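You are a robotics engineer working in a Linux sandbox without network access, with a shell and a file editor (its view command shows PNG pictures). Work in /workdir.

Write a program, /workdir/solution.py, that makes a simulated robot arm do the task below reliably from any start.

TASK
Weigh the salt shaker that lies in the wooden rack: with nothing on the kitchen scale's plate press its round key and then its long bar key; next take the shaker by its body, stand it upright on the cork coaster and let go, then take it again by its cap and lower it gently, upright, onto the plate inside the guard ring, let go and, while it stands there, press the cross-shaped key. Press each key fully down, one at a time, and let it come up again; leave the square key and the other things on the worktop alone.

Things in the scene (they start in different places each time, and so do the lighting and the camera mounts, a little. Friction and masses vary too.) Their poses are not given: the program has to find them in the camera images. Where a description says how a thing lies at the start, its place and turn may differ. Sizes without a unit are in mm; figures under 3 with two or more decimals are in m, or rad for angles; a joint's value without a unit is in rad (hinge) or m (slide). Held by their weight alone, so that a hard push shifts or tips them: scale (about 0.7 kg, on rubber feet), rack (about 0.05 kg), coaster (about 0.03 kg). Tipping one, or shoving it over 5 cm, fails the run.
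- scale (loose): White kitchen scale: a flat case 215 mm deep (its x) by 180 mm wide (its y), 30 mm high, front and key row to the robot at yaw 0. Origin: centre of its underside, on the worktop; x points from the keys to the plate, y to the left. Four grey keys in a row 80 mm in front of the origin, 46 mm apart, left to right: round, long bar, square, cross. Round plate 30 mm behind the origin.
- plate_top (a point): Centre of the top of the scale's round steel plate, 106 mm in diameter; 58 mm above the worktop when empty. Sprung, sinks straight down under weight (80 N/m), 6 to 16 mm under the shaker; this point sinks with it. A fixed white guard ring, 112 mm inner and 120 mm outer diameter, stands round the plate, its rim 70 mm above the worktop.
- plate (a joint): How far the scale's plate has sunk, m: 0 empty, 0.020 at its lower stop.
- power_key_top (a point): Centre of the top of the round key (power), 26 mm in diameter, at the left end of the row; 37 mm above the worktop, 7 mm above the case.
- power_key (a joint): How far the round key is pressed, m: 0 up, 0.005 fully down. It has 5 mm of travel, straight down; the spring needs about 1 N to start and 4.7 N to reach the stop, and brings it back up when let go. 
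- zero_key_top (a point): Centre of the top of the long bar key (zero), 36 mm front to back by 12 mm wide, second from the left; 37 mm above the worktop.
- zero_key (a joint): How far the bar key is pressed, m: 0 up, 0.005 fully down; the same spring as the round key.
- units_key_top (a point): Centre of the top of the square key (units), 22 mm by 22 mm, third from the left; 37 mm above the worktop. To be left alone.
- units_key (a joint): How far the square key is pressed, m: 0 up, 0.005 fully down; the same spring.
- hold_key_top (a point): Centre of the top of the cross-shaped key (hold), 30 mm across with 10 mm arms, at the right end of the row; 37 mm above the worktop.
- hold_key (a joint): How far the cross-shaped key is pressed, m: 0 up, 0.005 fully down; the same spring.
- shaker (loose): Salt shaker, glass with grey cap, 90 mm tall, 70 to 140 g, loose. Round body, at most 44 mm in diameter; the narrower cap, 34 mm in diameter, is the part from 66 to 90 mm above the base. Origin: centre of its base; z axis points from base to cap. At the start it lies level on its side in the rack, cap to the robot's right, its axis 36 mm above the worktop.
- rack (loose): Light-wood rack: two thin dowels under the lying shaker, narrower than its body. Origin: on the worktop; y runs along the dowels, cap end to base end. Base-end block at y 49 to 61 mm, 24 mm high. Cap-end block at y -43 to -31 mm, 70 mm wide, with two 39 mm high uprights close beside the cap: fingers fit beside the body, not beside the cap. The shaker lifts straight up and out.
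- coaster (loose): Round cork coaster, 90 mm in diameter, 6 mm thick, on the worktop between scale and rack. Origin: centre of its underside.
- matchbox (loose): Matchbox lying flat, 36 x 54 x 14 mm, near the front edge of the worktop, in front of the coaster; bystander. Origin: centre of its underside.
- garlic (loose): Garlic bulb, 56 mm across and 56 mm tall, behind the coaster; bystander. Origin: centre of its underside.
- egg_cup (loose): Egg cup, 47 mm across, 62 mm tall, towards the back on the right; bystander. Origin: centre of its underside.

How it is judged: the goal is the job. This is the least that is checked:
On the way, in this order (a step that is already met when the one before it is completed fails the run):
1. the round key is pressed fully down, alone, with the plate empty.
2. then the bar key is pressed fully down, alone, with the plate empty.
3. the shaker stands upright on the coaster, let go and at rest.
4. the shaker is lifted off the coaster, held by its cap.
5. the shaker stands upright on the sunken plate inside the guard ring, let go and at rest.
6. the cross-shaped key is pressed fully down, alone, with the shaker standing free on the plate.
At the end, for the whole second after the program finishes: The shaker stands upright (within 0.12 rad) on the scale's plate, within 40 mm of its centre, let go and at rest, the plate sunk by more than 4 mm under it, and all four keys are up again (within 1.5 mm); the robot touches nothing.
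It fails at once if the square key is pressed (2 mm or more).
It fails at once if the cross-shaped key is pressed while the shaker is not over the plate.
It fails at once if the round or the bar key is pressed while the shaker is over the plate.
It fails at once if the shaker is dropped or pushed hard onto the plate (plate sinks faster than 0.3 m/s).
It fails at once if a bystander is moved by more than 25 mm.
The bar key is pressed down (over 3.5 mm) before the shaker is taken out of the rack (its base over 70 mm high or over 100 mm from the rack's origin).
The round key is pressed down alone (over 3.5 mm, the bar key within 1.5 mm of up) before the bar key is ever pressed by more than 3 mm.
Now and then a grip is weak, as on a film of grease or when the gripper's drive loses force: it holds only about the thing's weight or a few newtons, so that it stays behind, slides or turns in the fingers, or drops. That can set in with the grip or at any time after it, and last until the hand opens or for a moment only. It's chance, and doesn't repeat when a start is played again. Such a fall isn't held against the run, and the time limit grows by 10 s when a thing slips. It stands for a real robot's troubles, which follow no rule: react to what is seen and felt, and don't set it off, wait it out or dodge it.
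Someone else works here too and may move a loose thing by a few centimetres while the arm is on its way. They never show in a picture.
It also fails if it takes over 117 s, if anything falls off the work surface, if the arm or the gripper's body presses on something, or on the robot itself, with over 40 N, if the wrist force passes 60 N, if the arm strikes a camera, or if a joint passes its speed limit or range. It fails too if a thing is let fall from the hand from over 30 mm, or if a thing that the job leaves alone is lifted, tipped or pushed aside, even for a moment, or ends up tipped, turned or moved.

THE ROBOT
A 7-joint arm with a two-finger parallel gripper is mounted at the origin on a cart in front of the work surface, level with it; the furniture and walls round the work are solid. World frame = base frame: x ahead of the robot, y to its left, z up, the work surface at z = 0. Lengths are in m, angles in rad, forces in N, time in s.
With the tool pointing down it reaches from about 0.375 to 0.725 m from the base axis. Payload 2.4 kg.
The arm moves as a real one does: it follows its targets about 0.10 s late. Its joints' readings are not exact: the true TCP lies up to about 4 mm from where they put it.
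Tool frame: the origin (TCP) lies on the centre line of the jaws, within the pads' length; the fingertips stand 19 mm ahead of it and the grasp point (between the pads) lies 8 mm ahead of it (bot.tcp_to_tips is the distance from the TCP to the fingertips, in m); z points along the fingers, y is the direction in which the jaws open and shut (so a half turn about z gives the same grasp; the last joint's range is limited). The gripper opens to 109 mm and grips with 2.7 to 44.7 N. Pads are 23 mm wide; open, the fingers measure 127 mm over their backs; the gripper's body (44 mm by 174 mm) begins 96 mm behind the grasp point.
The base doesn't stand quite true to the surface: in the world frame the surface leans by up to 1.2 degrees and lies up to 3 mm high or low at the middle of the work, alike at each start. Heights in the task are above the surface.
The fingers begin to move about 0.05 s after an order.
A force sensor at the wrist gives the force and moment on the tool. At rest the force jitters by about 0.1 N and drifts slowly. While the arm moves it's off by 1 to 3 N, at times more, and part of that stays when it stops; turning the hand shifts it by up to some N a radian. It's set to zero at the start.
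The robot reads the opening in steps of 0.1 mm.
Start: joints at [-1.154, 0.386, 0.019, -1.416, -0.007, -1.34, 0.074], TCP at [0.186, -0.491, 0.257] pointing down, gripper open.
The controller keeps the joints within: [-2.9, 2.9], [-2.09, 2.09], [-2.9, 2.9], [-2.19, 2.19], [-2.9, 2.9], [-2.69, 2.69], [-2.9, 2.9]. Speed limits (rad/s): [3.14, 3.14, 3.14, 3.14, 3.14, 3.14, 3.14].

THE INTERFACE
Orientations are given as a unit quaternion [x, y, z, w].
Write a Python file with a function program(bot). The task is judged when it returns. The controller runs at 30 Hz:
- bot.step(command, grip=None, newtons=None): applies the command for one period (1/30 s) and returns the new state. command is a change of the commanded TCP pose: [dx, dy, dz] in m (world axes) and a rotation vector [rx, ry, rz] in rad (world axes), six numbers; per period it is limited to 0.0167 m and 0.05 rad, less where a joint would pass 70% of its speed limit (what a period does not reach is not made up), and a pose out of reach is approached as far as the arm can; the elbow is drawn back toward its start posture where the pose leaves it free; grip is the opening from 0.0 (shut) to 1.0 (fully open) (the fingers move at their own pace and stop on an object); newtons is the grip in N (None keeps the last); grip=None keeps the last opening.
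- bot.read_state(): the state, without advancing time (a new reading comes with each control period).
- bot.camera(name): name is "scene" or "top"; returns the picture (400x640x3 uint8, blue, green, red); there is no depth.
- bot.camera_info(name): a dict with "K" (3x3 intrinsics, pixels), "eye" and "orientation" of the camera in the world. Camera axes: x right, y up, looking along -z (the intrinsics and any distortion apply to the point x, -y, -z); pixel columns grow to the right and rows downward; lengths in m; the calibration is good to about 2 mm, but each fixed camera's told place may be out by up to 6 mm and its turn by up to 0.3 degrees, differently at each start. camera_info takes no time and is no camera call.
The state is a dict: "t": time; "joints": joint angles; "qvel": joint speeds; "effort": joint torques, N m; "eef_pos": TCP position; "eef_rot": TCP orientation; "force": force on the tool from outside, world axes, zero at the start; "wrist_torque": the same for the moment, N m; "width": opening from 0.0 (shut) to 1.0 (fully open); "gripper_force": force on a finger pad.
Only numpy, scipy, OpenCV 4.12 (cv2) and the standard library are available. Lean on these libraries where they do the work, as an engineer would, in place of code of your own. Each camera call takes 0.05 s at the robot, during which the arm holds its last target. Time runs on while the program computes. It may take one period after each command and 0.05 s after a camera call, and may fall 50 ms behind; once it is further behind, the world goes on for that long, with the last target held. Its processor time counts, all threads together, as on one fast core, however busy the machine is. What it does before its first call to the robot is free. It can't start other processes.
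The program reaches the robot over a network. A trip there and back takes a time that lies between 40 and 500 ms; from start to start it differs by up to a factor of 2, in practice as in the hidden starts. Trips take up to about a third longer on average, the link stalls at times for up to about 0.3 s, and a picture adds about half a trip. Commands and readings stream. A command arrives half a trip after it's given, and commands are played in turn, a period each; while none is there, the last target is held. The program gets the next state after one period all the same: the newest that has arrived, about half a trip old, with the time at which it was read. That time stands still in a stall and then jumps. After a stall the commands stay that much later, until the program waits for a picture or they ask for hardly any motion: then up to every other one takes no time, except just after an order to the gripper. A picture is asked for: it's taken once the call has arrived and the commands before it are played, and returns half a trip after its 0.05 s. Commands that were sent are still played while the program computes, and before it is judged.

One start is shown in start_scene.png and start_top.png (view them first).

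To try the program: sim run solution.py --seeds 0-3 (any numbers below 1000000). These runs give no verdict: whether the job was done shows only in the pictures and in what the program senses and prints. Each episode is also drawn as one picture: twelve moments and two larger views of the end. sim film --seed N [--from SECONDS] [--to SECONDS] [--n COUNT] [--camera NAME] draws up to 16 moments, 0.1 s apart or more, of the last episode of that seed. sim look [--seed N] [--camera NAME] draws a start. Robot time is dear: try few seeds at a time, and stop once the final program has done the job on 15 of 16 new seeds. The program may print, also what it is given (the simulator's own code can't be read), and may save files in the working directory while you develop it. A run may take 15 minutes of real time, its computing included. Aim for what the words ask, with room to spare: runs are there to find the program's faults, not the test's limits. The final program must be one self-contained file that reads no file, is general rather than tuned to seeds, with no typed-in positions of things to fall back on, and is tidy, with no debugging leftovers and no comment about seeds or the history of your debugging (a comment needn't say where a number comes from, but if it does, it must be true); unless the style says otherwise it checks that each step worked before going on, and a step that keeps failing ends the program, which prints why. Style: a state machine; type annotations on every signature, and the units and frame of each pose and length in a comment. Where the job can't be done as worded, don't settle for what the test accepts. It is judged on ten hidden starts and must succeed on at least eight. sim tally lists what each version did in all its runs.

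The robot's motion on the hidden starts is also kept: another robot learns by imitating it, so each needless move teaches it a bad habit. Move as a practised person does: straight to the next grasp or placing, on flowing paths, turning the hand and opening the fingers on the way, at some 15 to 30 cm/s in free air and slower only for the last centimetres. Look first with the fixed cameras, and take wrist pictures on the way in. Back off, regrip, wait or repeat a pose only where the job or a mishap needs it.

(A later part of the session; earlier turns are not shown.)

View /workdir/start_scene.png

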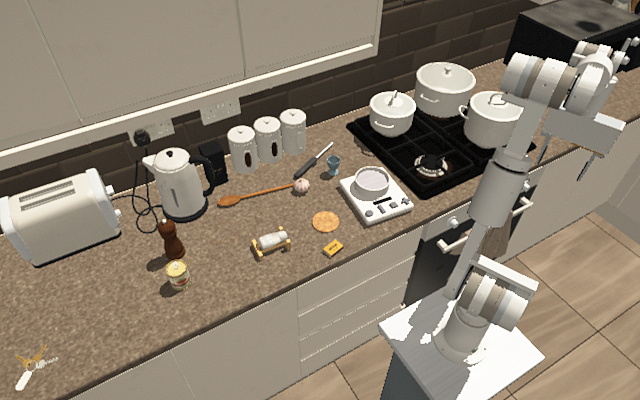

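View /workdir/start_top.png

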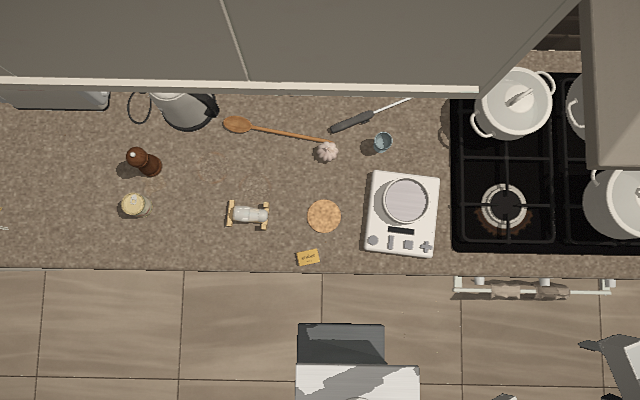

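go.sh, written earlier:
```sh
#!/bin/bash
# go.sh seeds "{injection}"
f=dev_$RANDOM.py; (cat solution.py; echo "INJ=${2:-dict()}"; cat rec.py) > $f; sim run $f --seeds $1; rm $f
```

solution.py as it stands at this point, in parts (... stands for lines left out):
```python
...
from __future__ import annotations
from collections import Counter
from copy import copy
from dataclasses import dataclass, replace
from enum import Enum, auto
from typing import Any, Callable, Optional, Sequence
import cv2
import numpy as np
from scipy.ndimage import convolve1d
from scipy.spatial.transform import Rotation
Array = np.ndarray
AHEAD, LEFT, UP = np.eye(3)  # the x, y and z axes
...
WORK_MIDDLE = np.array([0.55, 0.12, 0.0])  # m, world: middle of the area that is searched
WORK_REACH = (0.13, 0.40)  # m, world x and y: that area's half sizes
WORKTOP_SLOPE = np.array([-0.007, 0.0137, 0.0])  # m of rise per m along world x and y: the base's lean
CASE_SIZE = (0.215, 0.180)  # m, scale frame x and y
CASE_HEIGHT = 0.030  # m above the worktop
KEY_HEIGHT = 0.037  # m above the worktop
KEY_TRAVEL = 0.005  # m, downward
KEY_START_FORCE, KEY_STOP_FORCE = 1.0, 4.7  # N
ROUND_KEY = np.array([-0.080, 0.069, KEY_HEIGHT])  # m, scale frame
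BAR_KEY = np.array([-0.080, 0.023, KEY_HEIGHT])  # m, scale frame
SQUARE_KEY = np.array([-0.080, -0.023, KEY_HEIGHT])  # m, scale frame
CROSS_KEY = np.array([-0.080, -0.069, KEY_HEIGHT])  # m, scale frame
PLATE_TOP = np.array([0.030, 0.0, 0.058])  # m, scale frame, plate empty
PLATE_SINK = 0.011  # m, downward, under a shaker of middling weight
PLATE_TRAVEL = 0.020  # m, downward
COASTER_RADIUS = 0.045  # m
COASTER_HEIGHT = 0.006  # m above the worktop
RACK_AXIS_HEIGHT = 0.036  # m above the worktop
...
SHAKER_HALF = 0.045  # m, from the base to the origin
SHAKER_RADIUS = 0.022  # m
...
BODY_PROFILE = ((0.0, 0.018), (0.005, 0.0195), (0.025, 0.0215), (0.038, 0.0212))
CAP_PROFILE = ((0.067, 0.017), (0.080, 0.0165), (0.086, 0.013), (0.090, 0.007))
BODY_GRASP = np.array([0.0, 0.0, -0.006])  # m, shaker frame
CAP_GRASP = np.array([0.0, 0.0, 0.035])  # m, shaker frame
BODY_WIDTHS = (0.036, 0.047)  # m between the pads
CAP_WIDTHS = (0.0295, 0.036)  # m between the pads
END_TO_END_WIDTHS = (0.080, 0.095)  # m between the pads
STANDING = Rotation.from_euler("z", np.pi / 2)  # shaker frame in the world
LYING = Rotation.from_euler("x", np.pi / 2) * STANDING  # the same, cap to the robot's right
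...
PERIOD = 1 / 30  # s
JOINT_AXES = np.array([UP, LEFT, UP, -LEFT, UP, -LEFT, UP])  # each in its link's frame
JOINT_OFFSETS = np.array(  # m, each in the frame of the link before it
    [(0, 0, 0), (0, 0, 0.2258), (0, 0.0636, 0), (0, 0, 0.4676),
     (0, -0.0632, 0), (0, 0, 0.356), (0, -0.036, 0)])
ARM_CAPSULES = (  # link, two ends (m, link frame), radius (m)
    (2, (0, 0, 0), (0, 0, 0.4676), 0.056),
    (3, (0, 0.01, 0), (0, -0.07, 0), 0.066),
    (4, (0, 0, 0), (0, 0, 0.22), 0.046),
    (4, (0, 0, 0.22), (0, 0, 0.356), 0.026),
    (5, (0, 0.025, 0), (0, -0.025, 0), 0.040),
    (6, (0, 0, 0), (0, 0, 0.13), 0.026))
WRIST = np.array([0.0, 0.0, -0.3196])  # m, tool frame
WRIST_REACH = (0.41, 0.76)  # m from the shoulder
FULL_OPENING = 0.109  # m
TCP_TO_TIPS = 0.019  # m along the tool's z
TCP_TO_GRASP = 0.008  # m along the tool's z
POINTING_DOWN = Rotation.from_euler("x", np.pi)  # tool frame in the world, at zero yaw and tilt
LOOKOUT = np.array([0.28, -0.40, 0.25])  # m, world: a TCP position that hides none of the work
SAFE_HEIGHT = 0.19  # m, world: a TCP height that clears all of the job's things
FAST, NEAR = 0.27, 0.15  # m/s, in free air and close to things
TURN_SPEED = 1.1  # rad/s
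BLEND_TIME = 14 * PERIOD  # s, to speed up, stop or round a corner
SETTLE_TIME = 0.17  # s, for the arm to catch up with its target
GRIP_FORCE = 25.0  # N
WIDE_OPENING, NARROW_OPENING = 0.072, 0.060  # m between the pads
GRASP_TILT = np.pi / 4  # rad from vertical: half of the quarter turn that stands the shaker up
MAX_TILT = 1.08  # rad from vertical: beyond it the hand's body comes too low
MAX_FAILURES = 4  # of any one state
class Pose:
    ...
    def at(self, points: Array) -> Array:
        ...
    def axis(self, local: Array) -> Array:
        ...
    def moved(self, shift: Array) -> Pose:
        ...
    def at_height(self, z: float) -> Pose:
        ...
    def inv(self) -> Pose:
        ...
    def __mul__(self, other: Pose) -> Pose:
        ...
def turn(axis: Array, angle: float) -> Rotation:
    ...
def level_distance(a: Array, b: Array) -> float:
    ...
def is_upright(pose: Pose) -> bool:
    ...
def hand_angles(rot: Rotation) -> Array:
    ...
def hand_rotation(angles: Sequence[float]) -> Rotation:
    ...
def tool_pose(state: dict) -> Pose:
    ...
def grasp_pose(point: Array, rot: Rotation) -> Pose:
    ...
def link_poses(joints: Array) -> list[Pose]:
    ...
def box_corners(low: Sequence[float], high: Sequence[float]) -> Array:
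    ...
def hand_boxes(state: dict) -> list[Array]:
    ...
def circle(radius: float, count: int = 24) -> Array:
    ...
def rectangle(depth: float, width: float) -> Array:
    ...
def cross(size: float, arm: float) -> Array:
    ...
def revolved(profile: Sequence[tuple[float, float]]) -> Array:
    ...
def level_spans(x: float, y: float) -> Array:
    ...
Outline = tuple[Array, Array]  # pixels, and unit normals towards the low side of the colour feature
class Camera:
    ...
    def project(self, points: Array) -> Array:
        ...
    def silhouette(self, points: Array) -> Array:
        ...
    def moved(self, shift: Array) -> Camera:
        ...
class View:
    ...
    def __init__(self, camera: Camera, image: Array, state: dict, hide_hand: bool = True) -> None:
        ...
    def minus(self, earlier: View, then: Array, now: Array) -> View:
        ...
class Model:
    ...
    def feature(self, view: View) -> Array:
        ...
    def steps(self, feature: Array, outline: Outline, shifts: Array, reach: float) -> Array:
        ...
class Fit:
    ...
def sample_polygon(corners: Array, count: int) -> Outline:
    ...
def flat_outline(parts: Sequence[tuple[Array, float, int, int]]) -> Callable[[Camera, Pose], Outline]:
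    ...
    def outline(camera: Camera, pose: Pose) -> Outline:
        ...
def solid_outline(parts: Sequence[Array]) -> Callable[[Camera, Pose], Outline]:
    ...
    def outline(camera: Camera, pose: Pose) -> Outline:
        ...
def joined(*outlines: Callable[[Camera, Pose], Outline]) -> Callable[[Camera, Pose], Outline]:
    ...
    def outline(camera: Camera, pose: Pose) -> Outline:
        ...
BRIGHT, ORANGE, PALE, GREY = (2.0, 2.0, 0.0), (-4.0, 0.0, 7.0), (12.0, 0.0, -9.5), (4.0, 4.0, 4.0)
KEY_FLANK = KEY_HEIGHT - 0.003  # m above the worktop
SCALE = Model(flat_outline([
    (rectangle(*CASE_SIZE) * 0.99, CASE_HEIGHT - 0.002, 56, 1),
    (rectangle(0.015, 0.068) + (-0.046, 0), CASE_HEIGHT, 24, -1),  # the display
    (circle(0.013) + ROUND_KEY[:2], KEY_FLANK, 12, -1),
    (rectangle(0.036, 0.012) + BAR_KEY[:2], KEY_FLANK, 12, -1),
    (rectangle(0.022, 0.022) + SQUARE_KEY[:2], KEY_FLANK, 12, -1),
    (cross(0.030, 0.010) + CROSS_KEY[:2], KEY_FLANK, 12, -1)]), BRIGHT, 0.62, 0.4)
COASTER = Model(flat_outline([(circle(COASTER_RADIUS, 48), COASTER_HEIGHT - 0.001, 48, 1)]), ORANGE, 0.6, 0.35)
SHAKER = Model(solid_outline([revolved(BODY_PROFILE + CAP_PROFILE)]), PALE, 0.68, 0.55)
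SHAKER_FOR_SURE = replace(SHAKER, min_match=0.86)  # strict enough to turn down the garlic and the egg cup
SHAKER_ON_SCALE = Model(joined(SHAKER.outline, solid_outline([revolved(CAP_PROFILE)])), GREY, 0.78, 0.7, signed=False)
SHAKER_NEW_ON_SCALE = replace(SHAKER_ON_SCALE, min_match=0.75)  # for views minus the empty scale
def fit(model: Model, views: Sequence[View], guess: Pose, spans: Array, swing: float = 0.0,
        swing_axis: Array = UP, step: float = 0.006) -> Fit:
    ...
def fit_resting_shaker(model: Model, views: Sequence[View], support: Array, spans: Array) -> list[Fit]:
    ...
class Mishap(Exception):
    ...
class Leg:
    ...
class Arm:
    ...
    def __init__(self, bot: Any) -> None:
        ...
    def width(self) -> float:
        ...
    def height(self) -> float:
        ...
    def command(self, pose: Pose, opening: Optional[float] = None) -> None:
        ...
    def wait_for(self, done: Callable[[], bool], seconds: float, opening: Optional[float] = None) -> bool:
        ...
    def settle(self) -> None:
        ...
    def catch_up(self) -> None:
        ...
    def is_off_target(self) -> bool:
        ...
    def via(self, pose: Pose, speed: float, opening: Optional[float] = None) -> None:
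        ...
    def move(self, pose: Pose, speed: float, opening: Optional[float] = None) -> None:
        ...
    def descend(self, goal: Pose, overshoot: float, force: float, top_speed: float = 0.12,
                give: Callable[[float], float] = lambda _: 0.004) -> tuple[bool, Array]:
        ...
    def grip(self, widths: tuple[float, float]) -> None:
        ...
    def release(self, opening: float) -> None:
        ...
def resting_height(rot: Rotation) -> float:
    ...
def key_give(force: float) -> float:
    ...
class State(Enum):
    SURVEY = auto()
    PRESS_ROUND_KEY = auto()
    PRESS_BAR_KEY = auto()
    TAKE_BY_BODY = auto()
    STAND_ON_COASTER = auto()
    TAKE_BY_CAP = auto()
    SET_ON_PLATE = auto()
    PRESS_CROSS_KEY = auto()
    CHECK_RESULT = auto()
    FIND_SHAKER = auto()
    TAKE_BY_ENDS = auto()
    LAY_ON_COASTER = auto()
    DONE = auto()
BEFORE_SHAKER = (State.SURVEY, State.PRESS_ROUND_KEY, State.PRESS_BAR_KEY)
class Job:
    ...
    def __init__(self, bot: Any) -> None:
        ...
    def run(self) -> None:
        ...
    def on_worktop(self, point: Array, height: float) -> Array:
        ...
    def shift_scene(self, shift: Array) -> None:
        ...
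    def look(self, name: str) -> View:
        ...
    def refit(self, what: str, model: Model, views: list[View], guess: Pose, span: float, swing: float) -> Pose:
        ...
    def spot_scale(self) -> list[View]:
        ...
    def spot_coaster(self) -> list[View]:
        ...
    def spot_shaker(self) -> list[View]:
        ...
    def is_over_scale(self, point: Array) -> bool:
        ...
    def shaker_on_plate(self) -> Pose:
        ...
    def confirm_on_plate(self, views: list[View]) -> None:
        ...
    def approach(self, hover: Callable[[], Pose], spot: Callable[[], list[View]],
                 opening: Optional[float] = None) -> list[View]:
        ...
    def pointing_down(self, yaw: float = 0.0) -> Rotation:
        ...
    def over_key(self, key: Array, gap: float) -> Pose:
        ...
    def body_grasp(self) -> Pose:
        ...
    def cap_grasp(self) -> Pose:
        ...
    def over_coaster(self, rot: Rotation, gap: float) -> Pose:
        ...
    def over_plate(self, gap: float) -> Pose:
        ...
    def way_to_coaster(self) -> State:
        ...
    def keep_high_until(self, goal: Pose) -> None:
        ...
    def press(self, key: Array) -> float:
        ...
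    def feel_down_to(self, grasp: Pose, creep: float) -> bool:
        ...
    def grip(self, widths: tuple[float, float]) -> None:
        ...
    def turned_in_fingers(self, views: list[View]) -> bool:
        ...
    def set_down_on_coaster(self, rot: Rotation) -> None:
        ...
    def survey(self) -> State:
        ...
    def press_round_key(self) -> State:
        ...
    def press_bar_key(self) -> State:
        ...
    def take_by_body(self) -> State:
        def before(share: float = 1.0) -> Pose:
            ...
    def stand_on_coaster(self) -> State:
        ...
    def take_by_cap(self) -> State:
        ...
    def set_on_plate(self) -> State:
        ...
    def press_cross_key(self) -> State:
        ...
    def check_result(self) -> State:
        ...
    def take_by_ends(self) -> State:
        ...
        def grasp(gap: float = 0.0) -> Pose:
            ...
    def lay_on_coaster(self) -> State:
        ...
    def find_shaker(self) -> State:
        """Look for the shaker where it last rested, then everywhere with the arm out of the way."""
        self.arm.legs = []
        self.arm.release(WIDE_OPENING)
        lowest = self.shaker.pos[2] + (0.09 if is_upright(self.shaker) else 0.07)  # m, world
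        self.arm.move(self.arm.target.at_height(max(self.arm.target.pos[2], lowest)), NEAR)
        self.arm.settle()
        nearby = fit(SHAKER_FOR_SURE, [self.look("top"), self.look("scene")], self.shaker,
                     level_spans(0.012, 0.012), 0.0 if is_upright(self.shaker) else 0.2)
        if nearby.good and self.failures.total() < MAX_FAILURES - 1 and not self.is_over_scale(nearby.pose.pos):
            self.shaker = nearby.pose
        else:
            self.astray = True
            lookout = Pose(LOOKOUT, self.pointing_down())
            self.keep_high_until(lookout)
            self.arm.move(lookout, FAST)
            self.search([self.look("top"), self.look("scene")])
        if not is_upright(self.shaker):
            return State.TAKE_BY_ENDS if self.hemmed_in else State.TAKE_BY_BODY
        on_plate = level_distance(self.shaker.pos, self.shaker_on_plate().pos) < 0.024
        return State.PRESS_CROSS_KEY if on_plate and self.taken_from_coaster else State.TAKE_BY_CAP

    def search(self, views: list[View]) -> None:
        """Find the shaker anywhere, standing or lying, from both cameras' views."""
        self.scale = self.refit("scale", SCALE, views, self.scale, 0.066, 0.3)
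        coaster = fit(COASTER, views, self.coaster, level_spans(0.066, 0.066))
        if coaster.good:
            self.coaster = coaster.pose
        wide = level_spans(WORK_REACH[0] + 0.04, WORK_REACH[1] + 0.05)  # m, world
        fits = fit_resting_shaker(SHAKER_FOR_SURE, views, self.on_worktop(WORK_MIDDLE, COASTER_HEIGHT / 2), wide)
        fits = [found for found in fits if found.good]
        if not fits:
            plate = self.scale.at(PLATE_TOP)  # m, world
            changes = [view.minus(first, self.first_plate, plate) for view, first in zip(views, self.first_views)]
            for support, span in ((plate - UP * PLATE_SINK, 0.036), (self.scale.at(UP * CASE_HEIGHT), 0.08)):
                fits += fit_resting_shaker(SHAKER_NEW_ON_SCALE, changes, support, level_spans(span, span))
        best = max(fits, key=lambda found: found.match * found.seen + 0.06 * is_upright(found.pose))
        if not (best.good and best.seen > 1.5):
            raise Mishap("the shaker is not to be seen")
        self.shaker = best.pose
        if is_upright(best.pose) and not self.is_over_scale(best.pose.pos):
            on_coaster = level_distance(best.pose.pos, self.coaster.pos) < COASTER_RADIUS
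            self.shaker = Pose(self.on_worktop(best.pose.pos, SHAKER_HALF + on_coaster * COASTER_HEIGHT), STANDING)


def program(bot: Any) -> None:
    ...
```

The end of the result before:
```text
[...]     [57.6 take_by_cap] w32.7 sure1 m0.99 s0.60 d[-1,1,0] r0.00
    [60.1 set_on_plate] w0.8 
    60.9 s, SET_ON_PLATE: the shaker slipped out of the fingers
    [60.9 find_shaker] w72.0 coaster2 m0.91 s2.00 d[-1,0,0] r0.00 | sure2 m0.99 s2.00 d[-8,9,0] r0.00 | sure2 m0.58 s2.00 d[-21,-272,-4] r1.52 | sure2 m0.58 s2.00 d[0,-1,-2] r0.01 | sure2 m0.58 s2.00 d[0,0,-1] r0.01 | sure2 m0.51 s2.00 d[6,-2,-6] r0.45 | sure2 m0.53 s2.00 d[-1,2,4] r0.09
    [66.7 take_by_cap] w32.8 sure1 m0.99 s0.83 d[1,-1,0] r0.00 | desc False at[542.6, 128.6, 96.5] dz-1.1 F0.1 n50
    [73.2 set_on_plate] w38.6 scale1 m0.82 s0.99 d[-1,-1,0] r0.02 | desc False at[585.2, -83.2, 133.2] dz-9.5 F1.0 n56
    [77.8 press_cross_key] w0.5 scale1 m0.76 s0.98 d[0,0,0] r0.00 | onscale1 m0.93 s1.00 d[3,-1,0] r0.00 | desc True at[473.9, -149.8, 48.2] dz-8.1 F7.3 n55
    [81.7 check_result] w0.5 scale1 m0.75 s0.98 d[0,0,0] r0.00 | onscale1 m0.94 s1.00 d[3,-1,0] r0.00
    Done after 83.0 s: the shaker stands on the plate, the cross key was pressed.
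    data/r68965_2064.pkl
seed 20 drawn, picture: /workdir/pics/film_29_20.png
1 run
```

```bash
cd /workdir; python3 - <<'E'
s=open('solution.py').read()
def rep(a,b):
    global s
    assert s.count(a)==1,(a,s.count(a)); s=s.replace(a,b)
def cut(a,b,new=''):
    global s
    i=s.index(a);j=s.index(b,i);s=s[:i]+new+s[j:]
rep("""        if nearby.good and self.failures.total() < MAX_FAILURES - 1 and not self.is_over_scale(nearby.pose.pos):""",
"""        last_try = max(self.failures.values()) >= MAX_FAILURES - 1
        if nearby.good and not last_try and not self.is_over_scale(nearby.pose.pos):""")
cut("            for support, span in ((plate","        best = max(","""            fits = fit_resting_shaker(SHAKER_NEW_ON_SCALE, changes, plate - UP * PLATE_SINK, level_spans(0.036, 0.036))
            on_case = fit_resting_shaker(SHAKER_NEW_ON_SCALE, changes, self.scale.at(UP * CASE_HEIGHT),
                                         level_spans(0.08, 0.08))
            fits += [found for found in on_case if not is_upright(found.pose)]
""")
open('solution.py','w').write(s)
E
./go.sh 14 "dict(drop=(2,1.45))" | grep -v -e survey -e press_round -e press_bar | cut -c1-300; awk 'length>120{print FILENAME": "FNR}' solution.py; sed -n '/^# -* motion/,$p' solution.py
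```

```text
seed 14: ran (45.93 s, 1.07 s of it while the program computed)
  peaks (forces smoothed over 0.04 s; joint_speed as a share of its limit): {'wrist_N': 14.25, 'joint_speed': 0.31}
  printed:
    [9.0 take_by_body] w41.4 hand1 m0.91 s0.93 d[-2,7,0] r0.00 | shaker1 m0.99 s1.00 d[0,0,0] r0.01
    [13.6 stand_on_coaster] w45.5 coaster1 m0.96 s0.67 d[0,0,0] r0.00 | shaker1 m1.00 s0.48 d[0,-4,0] r0.04 | desc True at[532.8, 119.0, 50.1] dz-1.0 F4.3 n49
    [18.7 take_by_cap] w32.3 sure1 m0.98 s0.58 d[0,-1,0] r0.00
    [21.1 set_on_plate] w0.5 scale1 m0.84 s1.00 d[1,0,0] r0.00
    23.6 s, SET_ON_PLATE: the shaker slipped out of the fingers
    [23.6 find_shaker] w72.0 new2 m0.59 s2.00 d[-1,2,2] r0.06 | new2 m0.82 s2.00 d[25,28,0] r0.00 | new2 m0.68 s2.00 d[27,-1,0] r2.93 | new2 m0.75 s2.00 d[-4,2,11] r0.50 | new2 m0.73 s2.00 d[0,-1,-2] r0.01 | new2 m0.60 s2.00 d[-14,5,17] r0.16 | new2 m0.58 s2.00 d[-3,5,6] r0.09
    [28.9 take_by_cap] w32.0 desc False at[566.4, -65.9, 134.6] dz-1.2 F0.4 n53
    [35.2 set_on_plate] w37.0 scale1 m0.83 s0.99 d[0,0,0] r0.01 | desc False at[578.5, -95.5, 133.3] dz-9.5 F2.0 n60
    [39.1 press_cross_key] w0.5 scale1 m0.78 s1.00 d[0,0,0] r0.00 | onscale1 m0.96 s1.00 d[-3,1,0] r0.00 | desc True at[482.2, -182.7, 47.7] dz-7.9 F7.8 n59
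    [43.2 check_result] w0.5 scale1 m0.78 s0.99 d[0,0,0] r0.00 | onscale1 m0.95 s1.00 d[-3,1,0] r0.00
    Done after 44.5 s: the shaker stands on the plate, the cross key was pressed.
    data/r63813_1076.pkl
seed 14 drawn, picture: /workdir/pics/film_31_14.png
1 run
# -------------------------------------------------------------------- motion

class Mishap(Exception):
    """A step didn't work; the message says how."""


@dataclass(frozen=True)
class Leg:
    """A straight piece of a path."""
    end: Pose  # TCP; m, world
    speed: float  # m/s
    opening: Optional[float]  # m between the pads, ordered once the leg has begun


class Arm:
    """Smooth paths, felt descents and the gripper, on top of the robot's step interface."""

    def __init__(self, bot: Any) -> None:
        self.bot = bot
        self.state = bot.read_state()
        self.target = tool_pose(self.state)  # commanded TCP; m, world
        self.legs: list[Leg] = []  # planned, not yet driven
        self.carrying = False
        self.last_held = 0.0  # s, robot time

    @property
    def width(self) -> float:
        """The opening (m between the pads)."""
        return self.state["width"] * FULL_OPENING

    @property
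    def height(self) -> float:
        """The TCP's measured height (m, world)."""
        return self.state["eef_pos"][2]

    def command(self, pose: Pose, opening: Optional[float] = None) -> None:
        """One period towards a TCP pose (m, world), with an opening (m) if given."""
        change = np.r_[pose.pos - self.target.pos, (pose.rot * self.target.rot.inv()).as_rotvec()]
        self.state = self.bot.step(change, None if opening is None else opening / FULL_OPENING, GRIP_FORCE)
        self.target = pose
        if self.width > 0.02 and self.state["gripper_force"] > 0.2:
            self.last_held = self.state["t"]
        if self.carrying and (self.width < 0.02 or self.state["t"] - self.last_held > 0.3):
            self.carrying = False
            for share in (0.8, 0.6, 0.4, 0.2):
                self.command(Pose(self.target.pos + share * change[:3], turn(change[3:], share) * self.target.rot))
            raise Mishap("the shaker slipped out of the fingers")

    def wait_for(self, done: Callable[[], bool], seconds: float, opening: Optional[float] = None) -> bool:
        """Hold still until done() or for so many seconds; opening in m."""
        for _ in range(round(seconds / PERIOD)):
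            self.command(self.target, opening)
            if done():
                return True
        return False

    def settle(self) -> None:
        self.wait_for(lambda: False, SETTLE_TIME)

    def catch_up(self) -> None:
        """After a picture, when all commands are played: correct the target for motion that was cut short."""
        self.state = self.bot.read_state()
        if self.is_off_target():
            self.wait_for(lambda: np.abs(self.state["qvel"]).max() < 0.02, 1.0)
        self.target = tool_pose(self.state) if self.is_off_target() else self.target.at_height(self.height)

    def is_off_target(self) -> bool:
        error = self.target.inv() * tool_pose(self.state)  # m, commanded tool frame
        return bool(np.linalg.norm(error.pos) > 0.006 or error.rot.magnitude() > 0.03)

    def via(self, pose: Pose, speed: float, opening: Optional[float] = None) -> None:
        """Plan to pass by a TCP pose (m, world) at speed (m/s) on the next move; opening in m."""
        self.legs.append(Leg(pose, speed, opening))

    def move(self, pose: Pose, speed: float, opening: Optional[float] = None) -> None:
        """Drive the planned legs and one to this TCP pose (m, world) as one rounded path."""
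        legs, self.legs = self.legs + [Leg(pose, speed, opening)], []
        knots = np.array([np.r_[p.pos, hand_angles(p.rot)] for p in [self.target] + [leg.end for leg in legs]])
        times = np.cumsum([0.0] + [
            max(np.linalg.norm(change[:3]) / leg.speed, np.linalg.norm(change[3:]) / TURN_SPEED, PERIOD)
            for change, leg in zip(np.diff(knots, axis=0), legs)])
        clock = np.arange(PERIOD - BLEND_TIME / 2, times[-1] + BLEND_TIME / 2, PERIOD)
        window = np.hanning(round(BLEND_TIME / PERIOD) + 1)
        path = np.column_stack([np.interp(clock, times, column) for column in knots.T])
        path = convolve1d(path, window / window.sum(), axis=0, mode="nearest")
        for time, point in zip(clock, path):
            leg = legs[np.searchsorted(times[1:-1], time - BLEND_TIME / 2)]
            self.command(Pose(point[:3], hand_rotation(point[3:])), leg.opening)

    def descend(self, goal: Pose, overshoot: float, force: float, top_speed: float = 0.12,
                give: Callable[[float], float] = lambda _: 0.004) -> tuple[bool, Array]:
        """Go down to a TCP pose (m, world) and up to overshoot (m) beyond it, until force (N) is felt.

        The hand slows from top_speed (m/s) to a creep at the goal. There the target is never more than
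        give(felt force) (m) below the measured height, which bounds the push however late readings are.
        Returns whether the force was felt, and rows of measured height (m, world) and felt force (N).
        """
        rest_force, floor = self.state["force"][2], goal.pos[2] - overshoot
        speed, felt, blocked, trace = 0.0, 0.0, 0, []
        while blocked < 40:
            z, height, time = self.target.pos[2], self.height, self.state["t"]  # m, world; s
            above = max(z - goal.pos[2], 0.0)  # m
            speed = min(speed + 0.5 * PERIOD, top_speed, 0.016 + top_speed * above / 0.03)
            lead = give(felt) + 1.5 * above + 0.0001 * blocked  # m
            lower = min(z, max(z - speed * PERIOD, height - lead, floor))  # m, world
            speed = (z - lower) / PERIOD
            swerve = (goal.rot * self.target.rot.inv()).as_rotvec()
            aligned = Pose(self.target.pos + 0.2 * (goal.pos - self.target.pos), turn(swerve, 0.2) * self.target.rot)
            self.command(aligned.at_height(lower))
            felt = self.state["force"][2] - rest_force
            trace.append((self.height, felt))
            blocked += self.state["t"] > time and max(z - lower, height - self.height) < 0.00015
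            if felt > force and trace[-2:][0][1] > force / 2:
                return True, np.array(trace)
            if lower <= floor and self.height < floor + 0.002:
                break
        return False, np.array(trace)

    def grip(self, widths: tuple[float, float]) -> None:
        """Close on something whose width (m) must lie between these."""
        firm = self.wait_for(lambda: self.state["gripper_force"] > 0.7 * GRIP_FORCE or self.width < 0.02, 1.5, 0.0)
        if not widths[0] < self.width < widths[1]:
            raise Mishap(f"the fingers closed to {self.width * 1000:.0f} mm")
        if not firm:
            raise Mishap("the grip is weak")
        self.target = tool_pose(self.state)
        self.carrying = True

    def release(self, opening: float) -> None:
        """Open towards a width (m) and wait until the fingers are well clear."""
        self.carrying = False
        if self.width > opening + 0.005:
            opening = FULL_OPENING
        clear = min(max(self.width, 0.03) + 0.004, opening - 0.004)  # m between the pads
        if not self.wait_for(lambda: self.width > clear, 2.0, opening):
            raise Mishap("the fingers did not open")


def resting_height(rot: Rotation) -> float:
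    """Height (m above the worktop) of the shaker's origin when it is STANDING or LYING on the coaster."""
    return COASTER_HEIGHT + (SHAKER_HALF if rot is STANDING else SHAKER_RADIUS)


def key_give(force: float) -> float:
    """What is left of a key's travel at this force (N), and a little to seat it (m)."""
    left = np.clip((KEY_STOP_FORCE - force) / (KEY_STOP_FORCE - KEY_START_FORCE), 0, 1) * KEY_TRAVEL
    return min(left + 0.0006, KEY_TRAVEL)


# ------------------------------------------------------------------- the job

class State(Enum):
    SURVEY = auto()
    PRESS_ROUND_KEY = auto()
    PRESS_BAR_KEY = auto()
    TAKE_BY_BODY = auto()
    STAND_ON_COASTER = auto()
    TAKE_BY_CAP = auto()
    SET_ON_PLATE = auto()
    PRESS_CROSS_KEY = auto()
    CHECK_RESULT = auto()
    FIND_SHAKER = auto()
    TAKE_BY_ENDS = auto()
    LAY_ON_COASTER = auto()
    DONE = auto()


BEFORE_SHAKER = (State.SURVEY, State.PRESS_ROUND_KEY, State.PRESS_BAR_KEY)


class Job:
    """What is known of the scene, and one method for each state, which returns the next state."""

    def __init__(self, bot: Any) -> None:
        self.bot = bot
        self.arm = Arm(bot)
        self.cameras: dict[str, Camera] = {}
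        unknown = Pose(np.full(3, np.nan), Rotation.identity())
        self.scale = self.coaster = unknown  # m, world
        self.shaker = unknown  # m, world: where it last rested
        self.held = unknown  # the shaker; m, tool frame
        self.worktop = WORK_MIDDLE  # m, world: a point of the worktop
        self.first_views: list[View] = []  # top and scene, the scale empty
        self.first_plate = unknown.pos  # m, world as those views tell it
        self.hand_registered = False
        self.astray = False  # the shaker has left its planned way, so its surroundings are unknown
        self.hemmed_in = False  # no room for a finger beside the lying shaker
        self.fingers_round_shaker = False
        self.taken_from_coaster = False
        self.failures: Counter[State] = Counter()

    def run(self) -> None:
        state = State.SURVEY
        while state is not State.DONE:
            try:
                state = getattr(self, state.name.lower())()
            except Mishap as mishap:
                self.failures[state] += 1
                print(f"{self.arm.state['t']:.1f} s, {state.name}: {mishap}")
                if self.failures[state] >= MAX_FAILURES:
                    print(f"Giving up: {state.name} failed {MAX_FAILURES} times.")
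                    return
                if not (state in BEFORE_SHAKER or self.arm.carrying):
                    state = State.FIND_SHAKER
        print(f"Done after {self.arm.state['t']:.1f} s: the shaker stands on the plate, the cross key was pressed.")

    # ---- looking

    def on_worktop(self, point: Array, height: float) -> Array:
        """The point (m, world) at a height (m) above the worktop, over a given one (m, world)."""
        return np.r_[point[:2], self.worktop[2] + WORKTOP_SLOPE @ (point - self.worktop) + height]

    def shift_scene(self, shift: Array) -> None:
        """Move all that the cameras told by a vector (m, world), to agree with the arm."""
        self.cameras = {name: camera.moved(shift) for name, camera in self.cameras.items()}
        self.scale, self.coaster, self.shaker = (p.moved(shift) for p in (self.scale, self.coaster, self.shaker))
        self.worktop = self.worktop + shift

    def look(self, name: str) -> View:
        """Take a picture. The first one from above that shows the tilted hand ties the cameras to it."""
        image = self.bot.camera(name)
        self.arm.catch_up()
        state, tool = self.arm.state, tool_pose(self.arm.state)
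        if name == "top" and not self.hand_registered and abs(hand_angles(tool.rot)[1]) > GRASP_TILT / 2:
            hand = fit(Model(solid_outline(hand_boxes(state)), PALE, 0.65, 0.7),
                       [View(self.cameras[name], image, state, hide_hand=False)], tool, level_spans(0.018, 0.018))
            if hand.good:
                self.shift_scene(tool.pos - hand.pose.pos)
                self.hand_registered = True
        return View(self.cameras[name], image, state)

    def refit(self, what: str, model: Model, views: list[View], guess: Pose, span: float, swing: float) -> Pose:
        """A thing's pose within span (m) and swing (rad) of a guess (m, world); asks both cameras if need be."""
        found = fit(model, views, guess, level_spans(span, span), swing)
        if not found.good and len(views) == 1:
            views.append(self.look("scene" if views[0].camera is self.cameras["top"] else "top"))
            found = fit(model, views, guess, level_spans(span, span), swing)
        if not found.good:
            raise Mishap(f"the {what} is not where it was (match {found.match:.2f}, {found.seen:.2f} in view)")
        return found.pose

    def spot_scale(self) -> list[View]:
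        views = [self.look("scene")]
        self.scale = self.refit("scale", SCALE, views, self.scale, 0.066, 0.3)
        return views

    def spot_coaster(self) -> list[View]:
        self.arm.settle()
        views = [self.look("top")]
        self.coaster = self.refit("coaster", COASTER, views, self.coaster, 0.066, 0.0)
        return views

    def spot_shaker(self) -> list[View]:
        standing = is_upright(self.shaker)
        self.arm.settle()
        views = [self.look("scene" if standing else "top")]
        if self.is_over_scale(self.shaker.pos):
            return views  # in the hand's shadow, white on white, the earlier fit is the better one
        model, swing = (SHAKER_FOR_SURE, 0.0) if standing else (SHAKER, 0.4)
        self.shaker = self.refit("shaker", model, views, self.shaker, 0.06, swing)
        return views

    def is_over_scale(self, point: Array) -> bool:
        """Whether a point (m, world) lies over the scale's case."""
        return bool((np.abs(self.scale.inv().at(point)[:2]) < np.array(CASE_SIZE) / 2).all())

    def shaker_on_plate(self) -> Pose:
        """The shaker's pose (m, world) in the middle of the sunken plate."""
        centre = self.on_worktop(self.scale.at(PLATE_TOP), PLATE_TOP[2] - PLATE_SINK + SHAKER_HALF)
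        return Pose(centre, self.scale.rot * STANDING)

    def confirm_on_plate(self, views: list[View]) -> None:
< truncated lines 290-327 >
    def cap_grasp(self) -> Pose:
        """TCP pose (m, world) round the standing shaker's cap."""
        return grasp_pose(self.shaker.at(CAP_GRASP), self.pointing_down())

    def over_coaster(self, rot: Rotation, gap: float) -> Pose:
        """TCP pose (m, world) that holds the shaker a gap (m) above the coaster.

        The shaker is STANDING or LYING, as nearly as the hand may tilt.
        """
        yaw, tilt, _ = hand_angles(rot * self.held.rot.inv())
        hand = hand_rotation((yaw, np.clip(tilt, -MAX_TILT, MAX_TILT), 0))
        return Pose(self.on_worktop(self.coaster.pos, resting_height(rot) + gap) - hand.apply(self.held.pos), hand)

    def over_plate(self, gap: float) -> Pose:
        """TCP pose (m, world) that holds the shaker's base a gap (m) above the empty plate."""
        return self.shaker_on_plate().moved(UP * (PLATE_SINK + gap)) * self.held.inv()

    def way_to_coaster(self) -> State:
        """Stand the shaker up if its seat in the fingers allows it, else lay it down to take it anew."""
        fingers = (STANDING * self.held.rot.inv()).apply(UP)  # their direction in the world
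        return State.STAND_ON_COASTER if -fingers[2] > np.cos(MAX_TILT + 0.2) else State.LAY_ON_COASTER

    def keep_high_until(self, goal: Pose) -> None:
        """Off the planned way, cross above everything to a TCP pose (m, world) that isn't close by."""
        start = self.arm.legs[-1].end if self.arm.legs else self.arm.target
        if self.astray and level_distance(start.pos, goal.pos) > 0.04:
            self.arm.via(start.at_height(max(start.pos[2], SAFE_HEIGHT)), NEAR)
            self.arm.via(goal.at_height(max(goal.pos[2], SAFE_HEIGHT)), FAST)

    # ---- actions that several states share

    def press(self, key: Array) -> float:
        """Press the key (m, scale frame) under the hand to its stop. Returns how much higher (m) it was."""
        top = self.over_key(key, 0.0)
        touched, trace = self.arm.descend(top.moved(UP * 0.003), 0.016, KEY_STOP_FORCE + 2.0, give=key_give)
        heights, forces = trace.T
        free = heights[forces < KEY_START_FORCE + 0.8]  # m, world
        if not (touched and len(free) and free[-1] - heights[-1] > 0.3 * KEY_TRAVEL):
            self.arm.move(self.over_key(key, 0.05), NEAR)
            raise Mishap("no key gave way under the fingers")
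        return heights[-1] + KEY_TRAVEL - top.pos[2]

    def feel_down_to(self, grasp: Pose, creep: float) -> bool:
        """Go down to a TCP pose (m, world), the last stretch (m) at a creep; False if something is in the way."""
        return not self.arm.descend(grasp.moved(UP * creep), creep, 4.0, top_speed=0.07)[0]

    def grip(self, widths: tuple[float, float]) -> None:
        """Close on the shaker where it is that wide (m), and note how it sits; the jaws centre it."""
        self.arm.grip(widths)
        held = self.arm.target.inv() * self.shaker
        self.held = Pose(held.pos * (1, 0, 1), held.rot)

    def turned_in_fingers(self, views: list[View]) -> bool:
        """Measure how the shaker sits, if the hand leans enough to show it from above."""
        tool = tool_pose(self.arm.state)
        if abs(hand_angles(tool.rot)[1]) < 0.55:
            return False
        expected = tool * self.held  # m, world
        found = fit(SHAKER, views, expected, np.array([0.024 * LEFT]), 1.5, tool.axis(LEFT), step=0.003)
        if found.match < SHAKER_FOR_SURE.min_match or found.seen < 0.25:
            return False
        turned = bool((found.pose.rot * expected.rot.inv()).magnitude() > 0.15)
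        self.held = tool.inv() * (found.pose if turned else Pose(found.pose.pos, expected.rot))
        return turned

    def set_down_on_coaster(self, rot: Rotation) -> None:
        """Lower the shaker, STANDING or LYING, onto the coaster and let go; the next look checks it.

        If no touch is felt, the grip is so weak that the fingers have slid down the resting shaker.
        """
        self.arm.descend(self.over_coaster(rot, -0.001), 0.018, 3.5, top_speed=0.07)
        self.shaker = Pose(self.on_worktop((tool_pose(self.arm.state) * self.held).pos, resting_height(rot)), rot)
        for z in np.linspace(self.arm.target.pos[2], self.arm.height, 4)[1:]:
            self.arm.command(self.arm.target.at_height(z))
        self.arm.release(WIDE_OPENING)

    # ---- the states of the job

    def survey(self) -> State:
        """Find the scale, the coaster and the shaker, and split the two cameras' disagreement."""
        for name in ("top", "scene"):
            info = self.bot.camera_info(name)
            self.cameras[name] = Camera(
                np.array(info["K"]), Pose(np.array(info["eye"]), Rotation.from_quat(info["orientation"])))
        top, scene = self.look("top"), self.look("scene")
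        poses, gaps = [], []
        for what, model, height, rot, swing in (("scale", SCALE, 0.0, Rotation.identity(), 0.45),
                                                ("coaster", COASTER, 0.0, Rotation.identity(), 0.0),
                                                ("shaker", SHAKER, RACK_AXIS_HEIGHT, LYING, 0.6)):
            guess = Pose(self.on_worktop(WORK_MIDDLE, height), rot)
            above = fit(model, [top], guess, level_spans(*WORK_REACH), swing, step=0.009)
            aside = fit(model, [scene], above.pose, level_spans(0.03, 0.03), swing / 4)
            if not (above.good or aside.good):
                raise Mishap(f"the {what} is not to be seen")
            poses.append(above.pose)
            gaps.append(aside.pose.pos - above.pose.pos)
        gap = np.median(gaps, axis=0)  # m, world
        self.cameras = {"top": top.camera.moved(gap / 2), "scene": scene.camera.moved(-gap / 2)}
        self.scale, self.coaster, self.shaker = (pose.moved(gap / 2) for pose in poses)
        top.camera, scene.camera = self.cameras["top"], self.cameras["scene"]
        self.first_views, self.first_plate = [top, scene], self.scale.at(PLATE_TOP)
        return State.PRESS_ROUND_KEY

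    def press_round_key(self) -> State:
        self.approach(lambda: self.over_key(ROUND_KEY, 0.045), self.spot_scale, 0.0)
        self.shift_scene(UP * self.press(ROUND_KEY))
        self.arm.via(self.over_key(ROUND_KEY, 0.018), NEAR)
        return State.PRESS_BAR_KEY

    def press_bar_key(self) -> State:
        self.approach(lambda: self.over_key(BAR_KEY, 0.018), self.spot_scale)
        self.press(BAR_KEY)
        self.arm.via(self.over_key(BAR_KEY, 0.055), NEAR)
        return State.TAKE_BY_BODY

    def take_by_body(self) -> State:
        def before(share: float = 1.0) -> Pose:
            """A TCP pose (m, world) on the way in."""
            grasp = self.body_grasp()
            return grasp.moved(share * (UP * 0.03 - grasp.axis(UP) * 0.05))

        self.keep_high_until(before())
        self.approach(before, self.spot_shaker, NARROW_OPENING if self.astray else WIDE_OPENING)
        grasp = self.body_grasp()
        if self.astray:
            self.arm.move(grasp.moved(UP * 0.05), NEAR)
            self.hemmed_in = not self.feel_down_to(grasp, 0.015)
            if self.hemmed_in:
                raise Mishap("a finger landed on something beside the shaker")
        else:
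            self.arm.via(before(0.35), NEAR)
            self.arm.move(grasp, 0.08)
        self.grip(BODY_WIDTHS)
        self.arm.via(grasp.moved(UP * 0.06), NEAR)
        return self.way_to_coaster()

    def stand_on_coaster(self) -> State:
        self.keep_high_until(self.over_coaster(STANDING, 0.035))
        views = self.approach(lambda: self.over_coaster(STANDING, 0.035), self.spot_coaster)
        if self.turned_in_fingers(views):
            self.failures[State.STAND_ON_COASTER] += 1
            print(f"{self.arm.state['t']:.1f} s: the shaker has turned in the fingers")
            if self.failures[State.STAND_ON_COASTER] < MAX_FAILURES - 1:
                return self.way_to_coaster()
        self.set_down_on_coaster(STANDING)
        self.fingers_round_shaker = True
        return State.TAKE_BY_CAP

    def take_by_cap(self) -> State:
        if self.fingers_round_shaker:
            self.fingers_round_shaker = False
            placed = self.shaker
            self.arm.move(self.cap_grasp(), NEAR)
            self.spot_shaker()
            offset = level_distance(self.shaker.pos, placed.pos)  # m
            if offset > 0.014:
                raise Mishap("the shaker is not where it was put")
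            if offset < 0.006:
                self.shaker = placed
            else:
                self.arm.move(self.cap_grasp(), NEAR)
        else:
            self.keep_high_until(self.cap_grasp())
            self.approach(lambda: self.cap_grasp().moved(UP * 0.045), self.spot_shaker, WIDE_OPENING)
            if not self.feel_down_to(self.cap_grasp(), 0.003):
                raise Mishap("a finger landed on the cap")
        grasp = self.cap_grasp()
        self.grip(CAP_WIDTHS)
        self.taken_from_coaster |= level_distance(self.shaker.pos, self.coaster.pos) < COASTER_RADIUS - 0.015
        self.arm.via(grasp.at_height(max(grasp.pos[2] + 0.03, self.over_plate(0.035).pos[2])), NEAR)
        return State.SET_ON_PLATE if self.taken_from_coaster else State.STAND_ON_COASTER

    def set_on_plate(self) -> State:
        self.approach(lambda: self.over_plate(0.032), self.spot_scale)
        bottomed, _ = self.arm.descend(self.over_plate(0.0), PLATE_SINK, 4.0, top_speed=0.09, give=lambda _: 0.006)
        if bottomed:
            self.arm.move(self.arm.target.at_height(self.arm.height + PLATE_TRAVEL - PLATE_SINK), 0.03)
        self.shaker = self.shaker_on_plate()
        self.arm.release(NARROW_OPENING)
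        clear = self.arm.target.moved(UP * 0.042)  # TCP; m, world
        self.arm.via(clear, NEAR)
        self.arm.via(clear.moved(0.45 * (self.over_key(CROSS_KEY, 0.0).pos - clear.pos) * (1, 1, 0)), FAST, 0.0)
        return State.PRESS_CROSS_KEY

    def press_cross_key(self) -> State:
        self.keep_high_until(self.over_key(CROSS_KEY, 0.045))
        self.confirm_on_plate(self.approach(lambda: self.over_key(CROSS_KEY, 0.045), self.spot_scale, 0.0))
        self.press(CROSS_KEY)
        return State.CHECK_RESULT

    def check_result(self) -> State:
        self.arm.move(self.over_key(CROSS_KEY, 0.045), NEAR)
        self.confirm_on_plate(self.spot_scale())
        return State.DONE

    # ---- the states that mend a mishap

    def take_by_ends(self) -> State:
        """Lift a shaker that has rolled up against something by its base and the top of its cap."""
        def grasp(gap: float = 0.0) -> Pose:
            """TCP pose (m, world), a gap (m) above the grasp."""
            axis = self.shaker.axis(UP)
            yaw = (np.arctan2(axis[0], -axis[1]) + np.pi / 2) % np.pi - np.pi / 2  # rad
            return grasp_pose(self.shaker.pos + UP * (gap + 0.002), hand_rotation((yaw, 0, 0)))

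        self.hemmed_in = False
        self.keep_high_until(grasp(0.06))
        self.approach(lambda: grasp(0.06), self.spot_shaker, FULL_OPENING)
        if not self.feel_down_to(grasp(), 0.015):
            raise Mishap("a finger landed on something at the shaker's end")
        self.grip(END_TO_END_WIDTHS)
        self.arm.via(grasp(0.06), NEAR)
        return State.LAY_ON_COASTER

    def lay_on_coaster(self) -> State:
        """Lay down a shaker that can't be stood up from this grip; cap to the right if the wrist turns so far."""
        lying = LYING if abs(hand_angles(self.over_coaster(LYING, 0.0).rot)[0]) < 2.4 else turn(UP, np.pi) * LYING
        self.keep_high_until(self.over_coaster(lying, 0.05))
        self.approach(lambda: self.over_coaster(lying, 0.05), self.spot_coaster)
        self.set_down_on_coaster(lying)
        self.arm.via(self.arm.target.moved(UP * 0.05), NEAR)
        self.astray = True
        return State.TAKE_BY_BODY

    def find_shaker(self) -> State:
        """Look for the shaker where it last rested, then everywhere with the arm out of the way."""
        self.arm.legs = []
        self.arm.release(WIDE_OPENING)
        lowest = self.shaker.pos[2] + (0.09 if is_upright(self.shaker) else 0.07)  # m, world
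        self.arm.move(self.arm.target.at_height(max(self.arm.target.pos[2], lowest)), NEAR)
        self.arm.settle()
        nearby = fit(SHAKER_FOR_SURE, [self.look("top"), self.look("scene")], self.shaker,
                     level_spans(0.012, 0.012), 0.0 if is_upright(self.shaker) else 0.2)
        last_try = max(self.failures.values()) >= MAX_FAILURES - 1
        if nearby.good and not last_try and not self.is_over_scale(nearby.pose.pos):
            self.shaker = nearby.pose
        else:
            self.astray = True
            lookout = Pose(LOOKOUT, self.pointing_down())
            self.keep_high_until(lookout)
            self.arm.move(lookout, FAST)
            self.search([self.look("top"), self.look("scene")])
        if not is_upright(self.shaker):
            return State.TAKE_BY_ENDS if self.hemmed_in else State.TAKE_BY_BODY
        on_plate = level_distance(self.shaker.pos, self.shaker_on_plate().pos) < 0.024
        return State.PRESS_CROSS_KEY if on_plate and self.taken_from_coaster else State.TAKE_BY_CAP

    def search(self, views: list[View]) -> None:
        """Find the shaker anywhere, standing or lying, from both cameras' views."""
        self.scale = self.refit("scale", SCALE, views, self.scale, 0.066, 0.3)
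        coaster = fit(COASTER, views, self.coaster, level_spans(0.066, 0.066))
        if coaster.good:
            self.coaster = coaster.pose
        wide = level_spans(WORK_REACH[0] + 0.04, WORK_REACH[1] + 0.05)  # m, world
        fits = fit_resting_shaker(SHAKER_FOR_SURE, views, self.on_worktop(WORK_MIDDLE, COASTER_HEIGHT / 2), wide)
        fits = [found for found in fits if found.good]
        if not fits:
            plate = self.scale.at(PLATE_TOP)  # m, world
            changes = [view.minus(first, self.first_plate, plate) for view, first in zip(views, self.first_views)]
            fits = fit_resting_shaker(SHAKER_NEW_ON_SCALE, changes, plate - UP * PLATE_SINK, level_spans(0.036, 0.036))
            on_case = fit_resting_shaker(SHAKER_NEW_ON_SCALE, changes, self.scale.at(UP * CASE_HEIGHT),
                                         level_spans(0.08, 0.08))
            fits += [found for found in on_case if not is_upright(found.pose)]
        best = max(fits, key=lambda found: found.match * found.seen + 0.06 * is_upright(found.pose))
        if not (best.good and best.seen > 1.5):
            raise Mishap("the shaker is not to be seen")
        self.shaker = best.pose
        if is_upright(best.pose) and not self.is_over_scale(best.pose.pos):
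            on_coaster = level_distance(best.pose.pos, self.coaster.pos) < COASTER_RADIUS
            self.shaker = Pose(self.on_worktop(best.pose.pos, SHAKER_HALF + on_coaster * COASTER_HEIGHT), STANDING)


def program(bot: Any) -> None:
    """Do the job."""
    Job(bot).run()
```

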